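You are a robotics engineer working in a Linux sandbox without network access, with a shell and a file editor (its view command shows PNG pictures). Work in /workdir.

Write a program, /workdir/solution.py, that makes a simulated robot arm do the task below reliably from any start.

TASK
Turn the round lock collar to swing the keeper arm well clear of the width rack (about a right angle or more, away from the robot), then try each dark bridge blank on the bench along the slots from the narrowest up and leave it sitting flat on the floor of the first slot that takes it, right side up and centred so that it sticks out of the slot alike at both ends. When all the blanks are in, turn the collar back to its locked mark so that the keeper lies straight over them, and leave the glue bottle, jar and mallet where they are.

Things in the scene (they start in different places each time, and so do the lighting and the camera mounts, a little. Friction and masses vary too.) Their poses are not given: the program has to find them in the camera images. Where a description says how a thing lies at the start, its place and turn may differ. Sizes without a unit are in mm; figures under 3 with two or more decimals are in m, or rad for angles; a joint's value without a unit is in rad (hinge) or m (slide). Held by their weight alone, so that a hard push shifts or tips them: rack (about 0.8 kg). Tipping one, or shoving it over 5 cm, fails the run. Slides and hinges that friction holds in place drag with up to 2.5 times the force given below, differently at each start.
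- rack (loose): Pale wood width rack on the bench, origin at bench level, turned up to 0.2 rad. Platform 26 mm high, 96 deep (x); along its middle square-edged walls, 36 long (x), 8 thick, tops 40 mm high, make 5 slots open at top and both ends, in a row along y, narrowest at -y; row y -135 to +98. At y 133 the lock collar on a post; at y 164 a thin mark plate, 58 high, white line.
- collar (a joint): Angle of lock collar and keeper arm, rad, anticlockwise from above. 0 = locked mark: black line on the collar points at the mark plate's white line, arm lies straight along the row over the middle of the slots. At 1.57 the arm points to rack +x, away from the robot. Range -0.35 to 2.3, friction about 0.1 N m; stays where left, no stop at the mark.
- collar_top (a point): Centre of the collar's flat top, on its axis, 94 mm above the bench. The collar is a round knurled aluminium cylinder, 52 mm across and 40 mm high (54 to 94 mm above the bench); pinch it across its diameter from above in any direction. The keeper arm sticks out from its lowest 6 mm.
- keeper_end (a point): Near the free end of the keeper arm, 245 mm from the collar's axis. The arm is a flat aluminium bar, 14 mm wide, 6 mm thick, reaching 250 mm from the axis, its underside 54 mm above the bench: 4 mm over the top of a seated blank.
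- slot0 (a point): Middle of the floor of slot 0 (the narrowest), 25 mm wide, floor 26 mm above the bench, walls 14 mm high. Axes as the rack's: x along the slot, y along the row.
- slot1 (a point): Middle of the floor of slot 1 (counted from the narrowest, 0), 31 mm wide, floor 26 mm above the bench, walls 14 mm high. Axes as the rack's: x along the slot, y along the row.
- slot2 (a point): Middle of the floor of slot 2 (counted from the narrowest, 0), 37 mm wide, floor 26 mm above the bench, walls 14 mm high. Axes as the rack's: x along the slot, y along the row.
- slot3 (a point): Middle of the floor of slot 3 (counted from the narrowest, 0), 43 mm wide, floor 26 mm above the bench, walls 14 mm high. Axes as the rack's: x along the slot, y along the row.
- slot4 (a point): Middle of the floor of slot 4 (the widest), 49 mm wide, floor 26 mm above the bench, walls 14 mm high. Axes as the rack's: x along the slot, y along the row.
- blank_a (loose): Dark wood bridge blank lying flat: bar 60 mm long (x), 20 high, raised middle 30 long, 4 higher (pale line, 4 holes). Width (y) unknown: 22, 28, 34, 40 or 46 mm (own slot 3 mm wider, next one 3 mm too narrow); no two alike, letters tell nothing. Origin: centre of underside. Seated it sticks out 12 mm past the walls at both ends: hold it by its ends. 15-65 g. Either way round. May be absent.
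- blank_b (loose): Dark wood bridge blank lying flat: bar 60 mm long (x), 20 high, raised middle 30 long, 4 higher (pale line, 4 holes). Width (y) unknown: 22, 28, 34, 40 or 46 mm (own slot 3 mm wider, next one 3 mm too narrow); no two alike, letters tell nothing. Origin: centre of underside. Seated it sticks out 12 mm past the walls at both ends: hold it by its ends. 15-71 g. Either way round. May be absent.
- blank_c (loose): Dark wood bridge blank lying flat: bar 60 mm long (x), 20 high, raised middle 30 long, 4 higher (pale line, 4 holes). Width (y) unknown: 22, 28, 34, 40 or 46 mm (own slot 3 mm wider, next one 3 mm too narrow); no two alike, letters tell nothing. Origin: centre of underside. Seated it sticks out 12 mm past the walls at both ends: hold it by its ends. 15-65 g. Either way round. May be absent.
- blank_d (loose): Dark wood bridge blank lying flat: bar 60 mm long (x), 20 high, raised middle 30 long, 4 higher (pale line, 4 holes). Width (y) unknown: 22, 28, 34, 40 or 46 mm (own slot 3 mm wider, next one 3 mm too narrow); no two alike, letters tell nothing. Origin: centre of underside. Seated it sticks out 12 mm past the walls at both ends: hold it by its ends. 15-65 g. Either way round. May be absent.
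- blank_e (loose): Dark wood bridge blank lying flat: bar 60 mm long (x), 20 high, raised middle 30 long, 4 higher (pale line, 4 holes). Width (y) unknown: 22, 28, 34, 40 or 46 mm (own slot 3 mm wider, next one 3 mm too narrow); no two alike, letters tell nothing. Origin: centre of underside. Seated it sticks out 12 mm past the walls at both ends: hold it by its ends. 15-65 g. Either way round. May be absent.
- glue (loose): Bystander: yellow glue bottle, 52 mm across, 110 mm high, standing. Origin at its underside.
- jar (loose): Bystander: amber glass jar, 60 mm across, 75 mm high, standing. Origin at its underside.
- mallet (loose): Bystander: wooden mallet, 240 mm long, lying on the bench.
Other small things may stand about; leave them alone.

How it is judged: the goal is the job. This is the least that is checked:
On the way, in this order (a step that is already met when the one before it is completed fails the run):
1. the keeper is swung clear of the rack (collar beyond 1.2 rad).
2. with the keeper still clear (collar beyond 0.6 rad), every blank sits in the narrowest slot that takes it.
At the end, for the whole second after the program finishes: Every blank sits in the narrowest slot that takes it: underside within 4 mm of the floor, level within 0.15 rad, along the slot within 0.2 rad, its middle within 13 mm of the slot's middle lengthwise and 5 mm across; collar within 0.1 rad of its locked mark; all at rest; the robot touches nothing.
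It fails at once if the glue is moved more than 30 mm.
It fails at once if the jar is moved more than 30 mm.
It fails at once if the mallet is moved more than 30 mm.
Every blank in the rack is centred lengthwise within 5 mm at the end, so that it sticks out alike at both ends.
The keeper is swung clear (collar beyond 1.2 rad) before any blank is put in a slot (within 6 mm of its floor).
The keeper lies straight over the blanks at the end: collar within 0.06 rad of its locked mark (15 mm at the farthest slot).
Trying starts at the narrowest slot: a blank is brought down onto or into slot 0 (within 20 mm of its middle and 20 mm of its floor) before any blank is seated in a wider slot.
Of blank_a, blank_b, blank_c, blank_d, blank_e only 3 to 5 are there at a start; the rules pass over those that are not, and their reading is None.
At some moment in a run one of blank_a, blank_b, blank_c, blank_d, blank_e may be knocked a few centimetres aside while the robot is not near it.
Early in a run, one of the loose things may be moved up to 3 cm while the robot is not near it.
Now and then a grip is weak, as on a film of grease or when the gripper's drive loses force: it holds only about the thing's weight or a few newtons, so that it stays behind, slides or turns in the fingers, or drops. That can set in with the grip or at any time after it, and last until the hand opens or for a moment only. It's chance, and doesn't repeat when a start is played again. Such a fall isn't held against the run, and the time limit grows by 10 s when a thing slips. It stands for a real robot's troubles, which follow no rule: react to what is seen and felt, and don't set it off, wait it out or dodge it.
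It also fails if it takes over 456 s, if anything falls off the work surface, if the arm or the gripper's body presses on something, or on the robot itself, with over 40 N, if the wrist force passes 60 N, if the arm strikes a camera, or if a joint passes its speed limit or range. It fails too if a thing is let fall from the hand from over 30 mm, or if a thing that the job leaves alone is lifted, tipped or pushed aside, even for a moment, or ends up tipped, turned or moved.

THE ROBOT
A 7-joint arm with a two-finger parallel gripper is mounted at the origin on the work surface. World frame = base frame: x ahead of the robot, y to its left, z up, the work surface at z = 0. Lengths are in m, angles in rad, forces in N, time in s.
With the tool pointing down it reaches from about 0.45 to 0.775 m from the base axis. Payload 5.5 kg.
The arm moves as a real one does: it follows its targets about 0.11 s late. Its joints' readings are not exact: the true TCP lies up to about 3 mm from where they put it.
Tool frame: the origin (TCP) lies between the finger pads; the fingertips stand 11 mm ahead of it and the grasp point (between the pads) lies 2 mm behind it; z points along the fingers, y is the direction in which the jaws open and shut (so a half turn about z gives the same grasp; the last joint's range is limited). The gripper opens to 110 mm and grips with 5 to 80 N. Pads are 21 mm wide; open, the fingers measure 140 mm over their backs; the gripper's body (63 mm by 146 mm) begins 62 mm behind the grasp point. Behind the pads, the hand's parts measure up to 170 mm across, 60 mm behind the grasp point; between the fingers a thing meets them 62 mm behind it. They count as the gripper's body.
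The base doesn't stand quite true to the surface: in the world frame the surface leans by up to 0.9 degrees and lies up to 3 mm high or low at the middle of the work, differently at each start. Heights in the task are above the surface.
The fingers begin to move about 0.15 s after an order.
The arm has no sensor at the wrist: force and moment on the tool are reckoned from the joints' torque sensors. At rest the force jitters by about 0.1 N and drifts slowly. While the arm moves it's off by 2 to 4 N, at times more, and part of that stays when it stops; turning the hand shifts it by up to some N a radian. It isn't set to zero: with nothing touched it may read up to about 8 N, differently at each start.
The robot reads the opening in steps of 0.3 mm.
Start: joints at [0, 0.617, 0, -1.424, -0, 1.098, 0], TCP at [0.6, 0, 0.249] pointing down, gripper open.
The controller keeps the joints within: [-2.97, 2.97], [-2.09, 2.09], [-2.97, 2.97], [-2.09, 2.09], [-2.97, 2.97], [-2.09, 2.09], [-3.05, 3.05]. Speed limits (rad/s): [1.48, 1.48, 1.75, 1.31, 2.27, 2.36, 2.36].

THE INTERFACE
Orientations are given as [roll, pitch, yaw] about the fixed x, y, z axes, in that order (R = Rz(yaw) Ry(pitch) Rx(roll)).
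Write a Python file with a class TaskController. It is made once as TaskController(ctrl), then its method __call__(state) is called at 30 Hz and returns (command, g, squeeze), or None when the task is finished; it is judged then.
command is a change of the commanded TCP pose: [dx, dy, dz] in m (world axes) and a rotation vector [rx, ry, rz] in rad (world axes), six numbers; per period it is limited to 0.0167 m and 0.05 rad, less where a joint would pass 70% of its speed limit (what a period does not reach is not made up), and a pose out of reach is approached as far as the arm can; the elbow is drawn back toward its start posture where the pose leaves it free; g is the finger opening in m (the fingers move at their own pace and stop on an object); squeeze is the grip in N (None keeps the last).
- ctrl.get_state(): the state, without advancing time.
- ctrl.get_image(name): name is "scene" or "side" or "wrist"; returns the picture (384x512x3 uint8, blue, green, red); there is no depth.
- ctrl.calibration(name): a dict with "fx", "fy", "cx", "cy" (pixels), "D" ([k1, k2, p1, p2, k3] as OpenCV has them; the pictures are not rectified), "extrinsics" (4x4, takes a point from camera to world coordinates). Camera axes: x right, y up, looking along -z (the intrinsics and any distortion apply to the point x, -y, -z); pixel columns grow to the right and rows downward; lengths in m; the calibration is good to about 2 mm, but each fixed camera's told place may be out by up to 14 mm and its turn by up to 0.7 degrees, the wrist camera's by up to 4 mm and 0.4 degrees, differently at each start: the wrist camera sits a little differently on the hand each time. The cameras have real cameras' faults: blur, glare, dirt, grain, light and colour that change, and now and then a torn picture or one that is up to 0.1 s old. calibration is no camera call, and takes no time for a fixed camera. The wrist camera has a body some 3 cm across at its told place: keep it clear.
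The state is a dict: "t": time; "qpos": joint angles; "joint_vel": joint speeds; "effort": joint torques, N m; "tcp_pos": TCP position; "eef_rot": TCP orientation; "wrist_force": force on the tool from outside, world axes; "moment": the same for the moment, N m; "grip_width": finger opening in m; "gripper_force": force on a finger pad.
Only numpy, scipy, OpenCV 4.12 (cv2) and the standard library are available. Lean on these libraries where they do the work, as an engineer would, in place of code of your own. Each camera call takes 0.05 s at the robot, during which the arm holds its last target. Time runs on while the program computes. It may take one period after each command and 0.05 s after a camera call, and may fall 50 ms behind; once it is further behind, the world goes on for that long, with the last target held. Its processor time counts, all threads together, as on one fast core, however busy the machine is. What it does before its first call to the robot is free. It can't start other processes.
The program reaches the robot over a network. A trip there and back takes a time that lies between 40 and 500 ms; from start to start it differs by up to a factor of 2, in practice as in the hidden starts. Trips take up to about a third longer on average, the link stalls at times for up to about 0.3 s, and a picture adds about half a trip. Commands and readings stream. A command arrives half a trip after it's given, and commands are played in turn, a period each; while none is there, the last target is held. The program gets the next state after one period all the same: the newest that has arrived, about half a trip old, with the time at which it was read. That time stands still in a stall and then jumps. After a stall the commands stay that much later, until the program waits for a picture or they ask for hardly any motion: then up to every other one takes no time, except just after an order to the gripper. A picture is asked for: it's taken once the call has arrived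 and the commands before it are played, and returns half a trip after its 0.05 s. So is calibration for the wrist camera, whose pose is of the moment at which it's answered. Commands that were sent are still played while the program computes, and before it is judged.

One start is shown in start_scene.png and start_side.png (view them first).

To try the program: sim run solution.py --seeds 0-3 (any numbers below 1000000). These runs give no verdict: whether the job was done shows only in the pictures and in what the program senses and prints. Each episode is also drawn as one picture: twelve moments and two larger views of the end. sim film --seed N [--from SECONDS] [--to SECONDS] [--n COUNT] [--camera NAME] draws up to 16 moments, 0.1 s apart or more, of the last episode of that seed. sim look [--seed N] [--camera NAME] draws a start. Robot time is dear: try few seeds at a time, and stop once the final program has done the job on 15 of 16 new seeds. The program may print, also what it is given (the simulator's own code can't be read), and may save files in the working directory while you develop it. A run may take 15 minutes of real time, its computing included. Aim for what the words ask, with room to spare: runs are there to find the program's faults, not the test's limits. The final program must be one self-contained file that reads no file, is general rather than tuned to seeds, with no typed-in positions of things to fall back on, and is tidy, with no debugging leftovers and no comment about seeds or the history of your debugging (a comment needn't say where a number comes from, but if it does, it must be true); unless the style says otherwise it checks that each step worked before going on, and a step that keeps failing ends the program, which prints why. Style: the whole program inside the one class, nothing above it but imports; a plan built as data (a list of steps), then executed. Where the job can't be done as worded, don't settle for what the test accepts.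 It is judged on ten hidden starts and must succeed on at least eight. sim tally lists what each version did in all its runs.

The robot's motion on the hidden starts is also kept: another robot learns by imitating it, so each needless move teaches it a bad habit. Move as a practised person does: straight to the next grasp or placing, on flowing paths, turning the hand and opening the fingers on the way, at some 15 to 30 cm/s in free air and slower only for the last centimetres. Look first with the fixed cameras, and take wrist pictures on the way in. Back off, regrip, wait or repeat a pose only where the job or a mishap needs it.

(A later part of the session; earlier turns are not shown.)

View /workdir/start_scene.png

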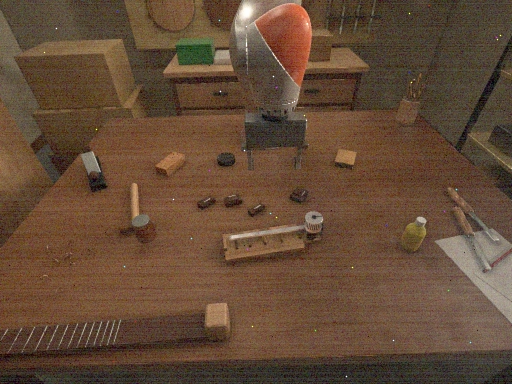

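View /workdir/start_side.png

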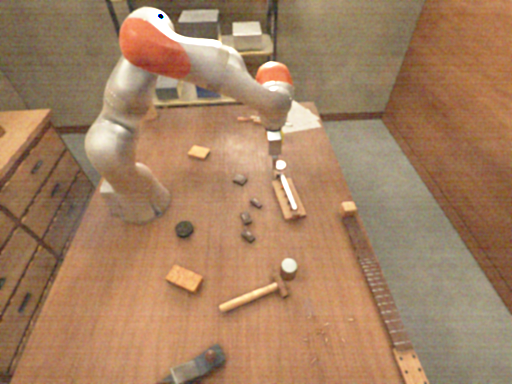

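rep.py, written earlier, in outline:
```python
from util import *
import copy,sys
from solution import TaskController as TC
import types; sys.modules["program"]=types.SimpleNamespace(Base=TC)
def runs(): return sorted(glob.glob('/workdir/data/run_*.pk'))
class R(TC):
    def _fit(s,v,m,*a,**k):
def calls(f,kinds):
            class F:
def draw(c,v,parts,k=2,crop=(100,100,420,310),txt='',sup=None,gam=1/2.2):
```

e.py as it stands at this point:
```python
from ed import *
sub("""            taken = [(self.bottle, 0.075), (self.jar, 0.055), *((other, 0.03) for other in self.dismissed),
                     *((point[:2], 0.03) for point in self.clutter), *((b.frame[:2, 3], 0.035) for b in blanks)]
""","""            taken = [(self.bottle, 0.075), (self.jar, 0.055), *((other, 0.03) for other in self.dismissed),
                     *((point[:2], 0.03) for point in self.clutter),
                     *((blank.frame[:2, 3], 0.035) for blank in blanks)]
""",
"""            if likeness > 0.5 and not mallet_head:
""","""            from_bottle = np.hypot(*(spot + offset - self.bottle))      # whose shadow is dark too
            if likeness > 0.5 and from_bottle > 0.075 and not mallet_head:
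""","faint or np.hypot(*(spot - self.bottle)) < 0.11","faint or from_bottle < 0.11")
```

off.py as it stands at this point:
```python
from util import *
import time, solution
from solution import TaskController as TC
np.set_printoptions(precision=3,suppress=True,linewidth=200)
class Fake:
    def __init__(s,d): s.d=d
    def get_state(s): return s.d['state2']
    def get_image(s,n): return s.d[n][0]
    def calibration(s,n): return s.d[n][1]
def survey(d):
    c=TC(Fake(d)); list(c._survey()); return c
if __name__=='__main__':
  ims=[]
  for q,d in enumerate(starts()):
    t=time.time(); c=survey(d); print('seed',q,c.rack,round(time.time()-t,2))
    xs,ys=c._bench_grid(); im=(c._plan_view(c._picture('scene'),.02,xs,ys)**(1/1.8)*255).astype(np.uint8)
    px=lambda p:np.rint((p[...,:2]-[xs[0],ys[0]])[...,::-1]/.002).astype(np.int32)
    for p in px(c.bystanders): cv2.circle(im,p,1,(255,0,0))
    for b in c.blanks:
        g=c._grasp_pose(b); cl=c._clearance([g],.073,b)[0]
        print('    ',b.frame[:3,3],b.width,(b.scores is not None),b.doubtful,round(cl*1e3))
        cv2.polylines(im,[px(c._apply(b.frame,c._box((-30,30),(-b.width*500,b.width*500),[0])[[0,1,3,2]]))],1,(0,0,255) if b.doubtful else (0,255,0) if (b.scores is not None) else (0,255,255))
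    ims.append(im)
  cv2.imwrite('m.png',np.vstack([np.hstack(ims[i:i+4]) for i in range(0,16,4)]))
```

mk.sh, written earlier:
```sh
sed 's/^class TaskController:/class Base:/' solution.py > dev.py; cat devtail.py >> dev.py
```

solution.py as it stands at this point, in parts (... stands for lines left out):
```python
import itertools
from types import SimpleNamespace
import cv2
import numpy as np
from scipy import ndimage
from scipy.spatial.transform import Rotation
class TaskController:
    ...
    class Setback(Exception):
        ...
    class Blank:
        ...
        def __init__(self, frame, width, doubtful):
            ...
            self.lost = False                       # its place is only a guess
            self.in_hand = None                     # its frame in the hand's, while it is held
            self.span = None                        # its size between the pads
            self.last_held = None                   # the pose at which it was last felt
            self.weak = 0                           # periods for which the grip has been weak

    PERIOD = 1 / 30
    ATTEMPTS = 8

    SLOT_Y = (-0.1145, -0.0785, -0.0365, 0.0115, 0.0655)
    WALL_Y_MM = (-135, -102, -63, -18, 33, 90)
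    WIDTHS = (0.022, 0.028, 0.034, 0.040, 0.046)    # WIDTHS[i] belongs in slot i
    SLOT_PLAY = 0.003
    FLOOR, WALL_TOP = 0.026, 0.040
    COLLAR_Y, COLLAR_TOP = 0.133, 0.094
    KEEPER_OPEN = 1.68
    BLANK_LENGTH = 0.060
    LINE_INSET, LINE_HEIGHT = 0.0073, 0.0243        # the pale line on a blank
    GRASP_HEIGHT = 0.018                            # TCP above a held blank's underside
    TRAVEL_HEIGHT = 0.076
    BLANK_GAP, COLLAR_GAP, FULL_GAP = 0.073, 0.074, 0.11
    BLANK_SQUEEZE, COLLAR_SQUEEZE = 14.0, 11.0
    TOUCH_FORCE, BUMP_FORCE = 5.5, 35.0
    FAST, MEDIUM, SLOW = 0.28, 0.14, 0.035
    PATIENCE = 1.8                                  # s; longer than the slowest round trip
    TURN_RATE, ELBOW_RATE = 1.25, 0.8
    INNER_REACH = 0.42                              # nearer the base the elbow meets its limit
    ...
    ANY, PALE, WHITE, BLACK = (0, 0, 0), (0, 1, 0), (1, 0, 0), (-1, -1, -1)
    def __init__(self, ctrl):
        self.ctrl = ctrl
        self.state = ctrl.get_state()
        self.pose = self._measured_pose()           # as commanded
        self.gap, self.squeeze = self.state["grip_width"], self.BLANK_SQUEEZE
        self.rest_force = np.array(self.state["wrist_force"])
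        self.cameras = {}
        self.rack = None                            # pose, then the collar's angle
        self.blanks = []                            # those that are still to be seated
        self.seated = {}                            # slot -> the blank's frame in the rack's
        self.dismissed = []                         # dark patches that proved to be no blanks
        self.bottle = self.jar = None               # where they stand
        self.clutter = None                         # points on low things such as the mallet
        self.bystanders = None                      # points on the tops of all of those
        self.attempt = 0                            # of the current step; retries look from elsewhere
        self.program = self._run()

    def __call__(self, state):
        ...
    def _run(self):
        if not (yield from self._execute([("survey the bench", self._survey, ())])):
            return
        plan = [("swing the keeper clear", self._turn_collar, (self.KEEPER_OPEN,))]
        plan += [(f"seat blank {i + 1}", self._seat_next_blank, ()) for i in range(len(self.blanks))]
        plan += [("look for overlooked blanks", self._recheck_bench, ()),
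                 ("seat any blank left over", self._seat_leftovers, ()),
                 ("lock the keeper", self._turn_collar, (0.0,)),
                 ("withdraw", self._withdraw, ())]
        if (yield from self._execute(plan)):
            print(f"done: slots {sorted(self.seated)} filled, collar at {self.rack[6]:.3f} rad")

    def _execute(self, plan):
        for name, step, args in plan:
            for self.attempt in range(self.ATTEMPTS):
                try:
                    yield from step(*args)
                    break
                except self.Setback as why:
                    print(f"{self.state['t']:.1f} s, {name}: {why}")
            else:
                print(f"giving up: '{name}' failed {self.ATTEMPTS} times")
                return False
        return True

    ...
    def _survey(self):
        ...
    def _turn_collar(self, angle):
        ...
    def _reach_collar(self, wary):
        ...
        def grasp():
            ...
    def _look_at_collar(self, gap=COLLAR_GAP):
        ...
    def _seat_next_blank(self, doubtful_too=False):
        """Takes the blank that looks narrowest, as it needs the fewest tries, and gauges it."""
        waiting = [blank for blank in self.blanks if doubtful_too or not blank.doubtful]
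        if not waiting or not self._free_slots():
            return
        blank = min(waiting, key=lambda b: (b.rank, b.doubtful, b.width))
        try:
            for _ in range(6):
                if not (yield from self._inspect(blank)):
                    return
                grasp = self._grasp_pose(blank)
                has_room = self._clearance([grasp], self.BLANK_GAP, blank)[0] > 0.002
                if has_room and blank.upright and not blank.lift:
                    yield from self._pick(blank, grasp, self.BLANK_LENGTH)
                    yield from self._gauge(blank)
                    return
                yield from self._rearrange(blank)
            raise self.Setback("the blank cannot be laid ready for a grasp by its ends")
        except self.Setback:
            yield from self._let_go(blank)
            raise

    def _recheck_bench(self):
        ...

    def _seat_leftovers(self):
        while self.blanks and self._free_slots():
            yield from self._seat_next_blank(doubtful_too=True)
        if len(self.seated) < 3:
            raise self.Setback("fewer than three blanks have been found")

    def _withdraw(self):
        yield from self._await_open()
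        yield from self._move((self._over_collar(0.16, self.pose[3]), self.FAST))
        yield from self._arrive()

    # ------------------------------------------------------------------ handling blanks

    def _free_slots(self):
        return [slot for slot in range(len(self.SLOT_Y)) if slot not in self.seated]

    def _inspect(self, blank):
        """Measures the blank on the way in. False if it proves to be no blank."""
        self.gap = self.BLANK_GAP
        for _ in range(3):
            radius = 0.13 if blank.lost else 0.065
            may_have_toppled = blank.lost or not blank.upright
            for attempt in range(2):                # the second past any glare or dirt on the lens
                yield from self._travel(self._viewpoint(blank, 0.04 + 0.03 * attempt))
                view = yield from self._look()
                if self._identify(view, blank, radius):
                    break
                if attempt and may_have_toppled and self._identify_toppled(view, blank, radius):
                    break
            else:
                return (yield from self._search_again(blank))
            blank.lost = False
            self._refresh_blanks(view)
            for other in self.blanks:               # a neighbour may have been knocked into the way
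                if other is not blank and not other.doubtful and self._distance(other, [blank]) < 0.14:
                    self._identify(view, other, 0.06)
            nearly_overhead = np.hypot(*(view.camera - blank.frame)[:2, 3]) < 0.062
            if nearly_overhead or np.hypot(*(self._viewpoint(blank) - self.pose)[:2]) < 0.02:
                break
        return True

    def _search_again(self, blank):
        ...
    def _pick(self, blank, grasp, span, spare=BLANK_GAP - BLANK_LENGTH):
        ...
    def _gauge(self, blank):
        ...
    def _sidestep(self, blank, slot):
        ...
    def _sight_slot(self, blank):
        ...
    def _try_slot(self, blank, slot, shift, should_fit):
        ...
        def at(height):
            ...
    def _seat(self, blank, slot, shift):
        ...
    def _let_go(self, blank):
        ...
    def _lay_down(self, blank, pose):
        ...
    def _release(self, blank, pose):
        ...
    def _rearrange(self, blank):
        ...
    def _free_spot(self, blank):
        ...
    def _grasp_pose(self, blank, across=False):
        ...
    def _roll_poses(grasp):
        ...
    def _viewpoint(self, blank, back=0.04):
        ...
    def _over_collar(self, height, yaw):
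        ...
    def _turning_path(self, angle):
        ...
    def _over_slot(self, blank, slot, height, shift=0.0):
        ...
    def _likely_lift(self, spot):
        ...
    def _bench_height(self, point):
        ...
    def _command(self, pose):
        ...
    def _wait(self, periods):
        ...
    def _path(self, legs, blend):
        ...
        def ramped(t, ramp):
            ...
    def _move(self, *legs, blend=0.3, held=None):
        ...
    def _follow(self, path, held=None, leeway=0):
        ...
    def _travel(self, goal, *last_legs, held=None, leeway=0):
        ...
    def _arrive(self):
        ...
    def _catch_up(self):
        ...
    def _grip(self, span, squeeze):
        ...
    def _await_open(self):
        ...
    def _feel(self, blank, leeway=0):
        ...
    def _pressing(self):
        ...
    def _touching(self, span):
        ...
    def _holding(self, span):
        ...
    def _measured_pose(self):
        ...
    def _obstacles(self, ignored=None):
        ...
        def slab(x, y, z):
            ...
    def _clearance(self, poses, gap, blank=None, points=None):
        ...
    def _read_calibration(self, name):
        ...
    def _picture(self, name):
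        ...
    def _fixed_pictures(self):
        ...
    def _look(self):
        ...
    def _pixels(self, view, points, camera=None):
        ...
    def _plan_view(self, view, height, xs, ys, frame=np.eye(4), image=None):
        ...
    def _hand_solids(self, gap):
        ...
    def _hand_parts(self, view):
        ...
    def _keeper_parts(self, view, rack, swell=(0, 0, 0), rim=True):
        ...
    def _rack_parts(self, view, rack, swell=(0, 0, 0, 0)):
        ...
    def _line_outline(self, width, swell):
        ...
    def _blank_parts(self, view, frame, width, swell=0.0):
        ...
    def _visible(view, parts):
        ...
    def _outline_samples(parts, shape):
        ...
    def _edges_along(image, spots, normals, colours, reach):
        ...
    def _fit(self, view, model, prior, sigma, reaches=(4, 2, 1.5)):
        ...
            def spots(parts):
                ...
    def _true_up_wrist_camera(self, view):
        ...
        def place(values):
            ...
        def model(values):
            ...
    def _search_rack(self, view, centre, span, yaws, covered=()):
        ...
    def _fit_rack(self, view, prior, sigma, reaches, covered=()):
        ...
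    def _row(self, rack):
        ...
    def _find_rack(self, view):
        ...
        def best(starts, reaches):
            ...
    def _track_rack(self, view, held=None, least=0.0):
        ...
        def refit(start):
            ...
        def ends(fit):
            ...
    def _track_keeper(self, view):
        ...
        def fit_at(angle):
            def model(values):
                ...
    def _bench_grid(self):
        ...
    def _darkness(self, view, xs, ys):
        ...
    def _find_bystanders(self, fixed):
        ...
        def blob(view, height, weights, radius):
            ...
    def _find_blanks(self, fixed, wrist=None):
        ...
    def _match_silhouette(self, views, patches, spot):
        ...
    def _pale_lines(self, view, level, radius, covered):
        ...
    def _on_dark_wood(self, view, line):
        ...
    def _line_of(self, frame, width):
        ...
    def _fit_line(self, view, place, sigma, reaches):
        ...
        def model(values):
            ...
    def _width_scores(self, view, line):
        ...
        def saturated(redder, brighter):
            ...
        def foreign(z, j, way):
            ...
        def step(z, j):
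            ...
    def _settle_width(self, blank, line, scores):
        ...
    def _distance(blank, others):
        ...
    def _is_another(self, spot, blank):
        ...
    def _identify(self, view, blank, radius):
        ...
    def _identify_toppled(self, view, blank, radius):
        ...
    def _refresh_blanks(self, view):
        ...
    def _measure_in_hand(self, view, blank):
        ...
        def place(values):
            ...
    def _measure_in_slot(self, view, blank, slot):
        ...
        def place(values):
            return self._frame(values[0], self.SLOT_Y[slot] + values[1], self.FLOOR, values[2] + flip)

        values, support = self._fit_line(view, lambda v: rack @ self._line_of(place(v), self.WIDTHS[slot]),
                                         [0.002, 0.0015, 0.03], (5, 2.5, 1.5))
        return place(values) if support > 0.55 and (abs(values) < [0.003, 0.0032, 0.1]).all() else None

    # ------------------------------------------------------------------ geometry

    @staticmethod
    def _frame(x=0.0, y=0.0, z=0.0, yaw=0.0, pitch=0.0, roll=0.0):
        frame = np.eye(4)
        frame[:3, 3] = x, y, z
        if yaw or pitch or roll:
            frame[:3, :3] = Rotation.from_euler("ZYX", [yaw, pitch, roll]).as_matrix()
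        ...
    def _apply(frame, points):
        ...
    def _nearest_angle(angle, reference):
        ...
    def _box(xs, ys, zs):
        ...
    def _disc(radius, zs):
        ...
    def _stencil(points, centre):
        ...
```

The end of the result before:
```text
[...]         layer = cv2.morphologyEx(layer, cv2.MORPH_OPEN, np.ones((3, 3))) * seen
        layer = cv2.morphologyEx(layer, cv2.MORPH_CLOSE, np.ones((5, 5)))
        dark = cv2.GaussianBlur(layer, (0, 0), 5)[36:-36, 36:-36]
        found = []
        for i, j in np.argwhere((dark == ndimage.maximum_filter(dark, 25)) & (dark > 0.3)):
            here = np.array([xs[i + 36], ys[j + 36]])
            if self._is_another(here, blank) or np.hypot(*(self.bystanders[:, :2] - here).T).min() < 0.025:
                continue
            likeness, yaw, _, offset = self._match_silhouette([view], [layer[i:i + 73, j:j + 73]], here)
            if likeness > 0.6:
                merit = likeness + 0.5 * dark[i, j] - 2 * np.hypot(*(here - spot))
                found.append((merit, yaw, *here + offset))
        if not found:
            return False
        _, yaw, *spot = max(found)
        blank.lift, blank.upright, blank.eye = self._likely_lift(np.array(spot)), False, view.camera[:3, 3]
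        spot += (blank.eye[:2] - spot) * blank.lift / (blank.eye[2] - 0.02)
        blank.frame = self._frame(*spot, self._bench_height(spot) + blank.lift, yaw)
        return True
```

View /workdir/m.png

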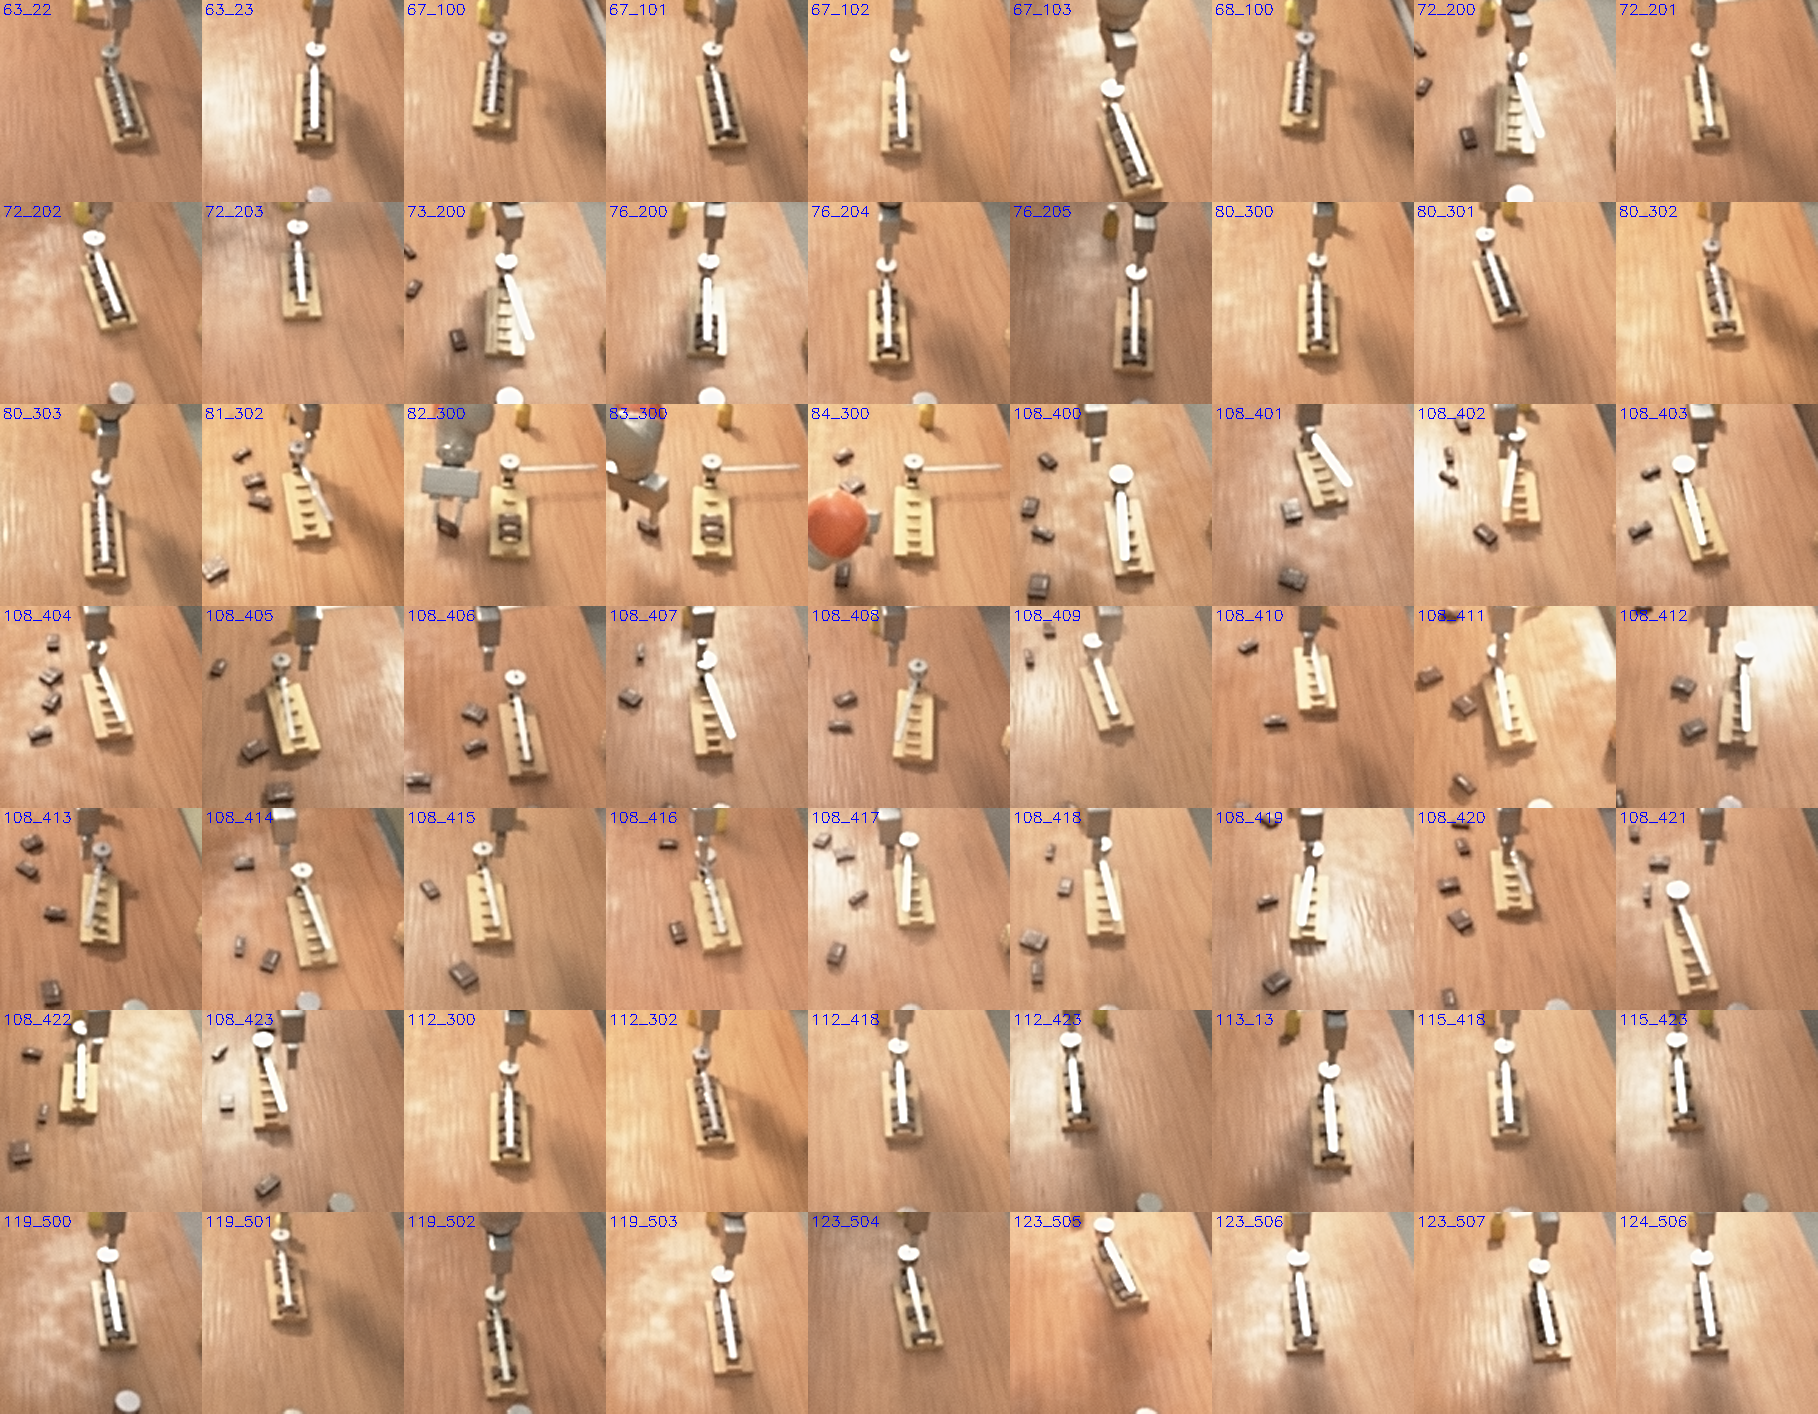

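```bash
cd /workdir && sed -n 1215,1237p solution.py; cat ed.py; cat mistail.py; cp solution.py prev.py; python3 - <<E
from rep import *
rec,log,cams=pickle.load(open('data/run_1799226916.00.pk','rb')); print(cams['wrist'].place*1000,cams['wrist'].matrix)
E
```

```text
        return scores

    def _settle_width(self, blank, line, scores):
        """Picks the blank's width and gives its frame. No two are alike; doubt favours the narrower."""
        handicap = 0.45 * blank.snags ** 2
        handicap[[*self.seated, *blank.refused]] += 1.5
        merits = scores - handicap[:, None]
        i, k = np.unravel_index(merits.argmax(), merits.shape)
        if i and merits[i - 1, k] > merits[i, k] - 0.2:
            i -= 1
        blank.width, blank.scores = self.WIDTHS[i], scores[:, ::-1] if k else scores
        return line @ self._frame(yaw=k * np.pi) @ self._frame(y=self.LINE_INSET - blank.width / 2)

    @staticmethod
    def _distance(blank, others):
        return min((np.hypot(*(blank.frame - other.frame)[:2, 3]) for other in others), default=np.inf)

    def _is_another(self, spot, blank):
        """Whether what lies at the spot is rather one of the other known blanks."""
        own = np.hypot(*(spot - blank.frame[:2, 3]))
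        return any(other is not blank and np.hypot(*(spot - other.frame[:2, 3])) < min(0.035, own)
                   for other in self.blanks)

def sub(*pairs):
    t=open('/workdir/solution.py').read()
    for a,b in zip(pairs[::2],pairs[1::2]):
        assert t.count(a)==1,(t.count(a),a)
        t=t.replace(a,b)
    open('/workdir/solution.py','w').write(t)
def between(a,b,new):
    t=open('/workdir/solution.py').read(); assert t.count(a)==1,a
    i=t.index(a); j=t.index(b,i+1); open('/workdir/solution.py','w').write(t[:i]+new+t[j:])
Dev=TaskController
class TaskController(Dev):
    n=0
    def _gauge(s,b):
        s.n+=1; slot=s._free_slots()[0]
        if s.n==1:
            s.p('FORCE tilt')
            yield from s._travel(s._over_slot(b,slot,.058),held=b)
            yield from s._move((s._over_slot(b,slot,.030,.007),.035)); yield from s._wait(10)
            b.last_held=s.pose; s.gap=.073; yield from s._wait(20); raise s.Setback('forced')
        if s.n==3:
            s.p('FORCE topple')
            b.upright=False; yield from s._lay_down(b,s._free_spot(b)); b.upright=True
            yield from s._inspect(b); b.upright=False
            yield from s._rearrange(b); raise s.Setback('forced')
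        if s.n==5:
            s.p('FORCE drop')
            yield from s._travel(s._over_slot(b,3,.058)+[-.012,.01,0,.4,0,0],held=b)
            yield from s._move((s.pose-[0,0,.008,0,0,0],.1)); yield from s._wait(10)
            b.last_held=s.pose; s.gap=.073; yield from s._wait(20); raise s.Setback('forced')
        yield from super()._gauge(b)
[[   4.17 -960.69 -277.58   70.21]
 [-999.99   -4.83    1.7    19.96]
 [  -2.98  277.57 -960.7   124.03]
 [   0.      0.      0.   1000.  ]] [[266.99   0.   255.5 ]
 [  0.   270.77 191.5 ]
 [  0.     0.     1.  ]]
```

```bash
cd /workdir && cat > e.py <<'E'
from ed import *
sub('''        plan += [("look for overlooked blanks", self._recheck_bench, ()),
                 ("seat any blank left over", self._seat_leftovers, ()),
                 ("lock the keeper", self._turn_collar, (0.0,)),
                 ("withdraw", self._withdraw, ())]
''','''        plan += [("look for overlooked blanks", self._recheck_bench, ()), *self._closing_steps()]
''',
'''    def _execute(self, plan):
        for name, step, args in plan:
            for self.attempt in range(self.ATTEMPTS):
                try:
                    yield from step(*args)
''','''    def _closing_steps(self):
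        return [("seat any blank left over", self._seat_leftovers, ()),
                ("lock the keeper", self._turn_collar, (0.0,)),
                ("withdraw and check the row", self._check_row, ())]

    def _execute(self, plan):
        """Works through the plan. A step may return further steps, which then come next."""
        while plan:
            name, step, args = plan.pop(0)
            for self.attempt in range(self.ATTEMPTS):
                try:
                    plan[:0] = (yield from step(*args)) or []
''',
'''        self.attempt = 0                            # of the current step; retries look from elsewhere
''','''        self.attempt = 0                            # of the current step; retries look from elsewhere
        self.reopenings = 0                         # of the keeper, to put a seated blank right
''',
'''                if has_room and blank.upright and not blank.lift:
''','''                if has_room and blank.upright and blank.lift in (0, self.FLOOR):
''',
'''    ATTEMPTS = 8
''','''    ATTEMPTS, REOPENINGS = 8, 2
''')
between('    def _withdraw(self):','    # ------------------------------------------------------------------ handling','''    def _check_row(self):
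        """Withdraws to above the row. Returns the steps that reseat any blank knocked out of place."""
        aside = 0.02 * ((self.attempt + self.reopenings) % 3)
        lookout = self._apply(self._frame(*self.rack[:6]), np.array([-0.04, 0.02 - aside, 0.14]))
        yield from self._travel(np.r_[lookout, self.pose[3], 0, 0])
        view = yield from self._look()
        self._track_rack(view)
        shifts = {slot: self._shift_in_slot(view, slot) for slot in self.seated}
        astray = [slot for slot, shift in shifts.items() if shift is None or abs(shift) > 0.0035]
        if not astray:
            return []
        if self.reopenings == self.REOPENINGS or (None in shifts.values() and not self.attempt):
            raise self.Setback(f"no centred blank is seen in slots {astray}")
        print(f"{self.state['t']:.1f} s: the blanks of slots {astray} are out of place")
        self.reopenings += 1
        for slot in astray:
            self._unseat(slot, shifts[slot])
        return [("swing the keeper clear again", self._turn_collar, (self.KEEPER_OPEN,)),
                *self._closing_steps()]

''')
sub('''    def _inspect(self, blank):
''','''    def _unseat(self, slot, shift):
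        """Counts the slot's blank as waiting again. The shift along the slot is None if unknown."""
        del self.seated[slot]
        frame = self._frame(*self.rack[:6]) @ self._frame(shift or 0.0, self.SLOT_Y[slot], self.FLOOR)
        blank = self.Blank(frame, self.WIDTHS[slot], False)
        blank.lift, blank.lost = self.FLOOR, shift is None
        blank.refused = set(range(len(self.SLOT_Y))) - {slot}
        self.blanks.append(blank)

    def _inspect(self, blank):
''',
'''    # ------------------------------------------------------------------ geometry
''','''    def _shift_in_slot(self, view, slot):
        """How far along the slot its blank lies off centre, going by its two ends. None if they are unclear."""
        return 0.0

    # ------------------------------------------------------------------ geometry
''')
E
python3 e.py; cat >> devtail.py <<'E'
    def _shift_in_slot(s,v,k):
        s.snap('row',k); o=super()._shift_in_slot(v,k); s.p('  row',k,None if o is None else round(o*1e3,1),s.rack[6].round(3)); return o
E
sh mk.sh; cat dev.py > off.py; cat >> off.py <<'E'
Dev=TaskController
class TaskController(Dev):
    n=0
    def _seat(s,b,slot,shift):
        s.n+=1; d={1:.007,2:0,3:-.016,4:0,5:.026}.get(s.n,0) if not s.reopenings else 0
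        if not d:
            yield from super()._seat(b,slot,shift); return
        s.p('FORCE',slot,d)
        p=s._over_slot(b,slot,s.FLOOR+.001,shift); q=p.copy(); q[:3]+=s._frame(*s.rack[:6])[:3,0]*d
        yield from s._move((p,s.SLOW),(q,s.SLOW)); yield from s._wait(4); s.gap=s.BLANK_GAP
        yield from s._await_open(); yield from s._move((s.pose+[0,0,.03,0,0,0],.1))
        flip=np.pi*((np.linalg.inv(s._frame(*s.rack[:6]))@s._frame(*s.pose)@b.in_hand)[0,0]<0)
        s.seated[slot]=s._frame(0,s.SLOT_Y[slot],s.FLOOR,flip); s.blanks.remove(b)
E
mkdir -p r4; mv data/run_*.pk r3/; sim run dev.py --seeds 506 | grep -v "drawn\|identify\|in hand\|try\|rack d"; sim run off.py --seeds 508-510 | grep -v "drawn\|identify\|in hand\|try\|rack d"
```

```text
seed 506: ran (66.52 s, 2.38 s of it while the program computed)
  peaks (forces smoothed over 0.04 s; joint_speed as a share of its limit): {'wrist_N': 23.53, 'joint_speed': 0.56}
  printed:
      4.8   keeper 0.22 [-0.9 -0.4]
      6.2   keeper 0.212 [-0.2 -0.5]
      9.5   keeper 1.669 [-1.7  0.7]
     19.0   in slot 0 [-0.5 -0.2] fz 1.3
     29.1   in slot 2 [-0.2  0.4] fz -0.3
     37.6   in slot 1 [-0.6  0.5] fz 0.0
     47.5   in slot 4 [ 0.6 -0.4] fz 1.5
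     55.5   in slot 3 [-0.5  0.5] fz -0.4
     57.2   keeper 1.666 [ 0.  -0.4]
     61.2   keeper 0.003 [-0.3  0.5]
     64.3   row 0 0.0 -0.005
     64.3   row 2 0.0 -0.005
     64.3   row 1 0.0 -0.005
     64.3   row 4 0.0 -0.005
     64.3   row 3 0.0 -0.005
    done: slots [0, 1, 2, 3, 4] filled, collar at -0.005 rad
    saved data/run_1799227169.55.pk
1 run
seed 508: ran (53.12 s, 2.32 s of it while the program computed)
  peaks (forces smoothed over 0.04 s; joint_speed as a share of its limit): {'wrist_N': 25.82, 'joint_speed': 0.55}
  printed:
      3.8   keeper 0.125 [-0.  -0.6]
      5.5   keeper 0.119 [-0.2 -1. ]
      8.4   keeper 1.677 [ 0.5 -0.3]
     15.9 FORCE 0 0.007
     25.0   in slot 1 [-0.7  0.9] fz 3.3
     32.1 FORCE 3 -0.016
     43.5   in slot 4 [-0.5 -0. ] fz -0.0
     45.5   keeper 1.694 [ 0.3 -0.3]
     49.1   keeper 0.009 [-0.1 -0.6]
     51.6   row 0 0.0 -0.007
     51.6   row 1 0.0 -0.007
     51.6   row 3 0.0 -0.007
     51.6   row 4 0.0 -0.007
    done: slots [0, 1, 3, 4] filled, collar at -0.007 rad
    saved data/run_1799227218.64.pk
seed 509: ran (64.83 s, 1.73 s of it while the program computed)
  peaks (forces smoothed over 0.04 s; joint_speed as a share of its limit): {'wrist_N': 24.81, 'joint_speed': 0.57}
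  printed:
      4.1   keeper 0.1 [ 0.  -0.7]
      5.5   keeper 0.105 [-0.4 -0.6]
      8.3   keeper 1.675 [ 1.5 -0.4]
     18.4 FORCE 1 0.007
     29.4   in slot 0 [-0.4 -0.1] fz 2.4
     35.4 FORCE 2 -0.016
     45.8   in slot 4 [-0.4  0.3] fz 3.0
     52.4 FORCE 3 0.026
     56.1   keeper 1.688 [ 0.  -0.2]
     59.7   keeper 0.01 [-0.5 -0.3]
     60.7   keeper -0.003 [-0.1 -0.2]
     63.3   row 1 0.0 0.01
     63.3   row 0 0.0 0.01
     63.3   row 2 0.0 0.01
     63.3   row 4 0.0 0.01
     63.3   row 3 0.0 0.01
    done: slots [0, 1, 2, 3, 4] filled, collar at 0.010 rad
    saved data/run_1799227231.90.pk
seed 510: ran (71.5 s, 1.93 s of it while the program computed)
  peaks (forces smoothed over 0.04 s; joint_speed as a share of its limit): {'wrist_N': 25.38, 'joint_speed': 0.56}
  printed:
      4.2   keeper 0.078 [-0.3 -1.2]
      5.5   keeper 0.075 [-0.2 -1.3]
      8.6   keeper 1.673 [ 0.  -0.5]
     19.1 FORCE 2 0.007
     33.7   in slot 3 [-0.6  1.2] fz 2.8
     40.2 FORCE 0 -0.016
     53.4   in slot 4 [-0.5 -0.2] fz 1.7
     59.6 FORCE 1 0.026
     63.6   keeper 1.678 [-0.4 -0.6]
     67.2   keeper 0.007 [-0.1 -0.8]
     70.0   row 2 0.0 -0.009
     70.0   row 3 0.0 -0.009
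     70.0   row 0 0.0 -0.009
     70.0   row 4 0.0 -0.009
     70.0   row 1 0.0 -0.009
    done: slots [0, 1, 2, 3, 4] filled, collar at -0.009 rad
    saved data/run_1799227234.70.pk
3 run
```

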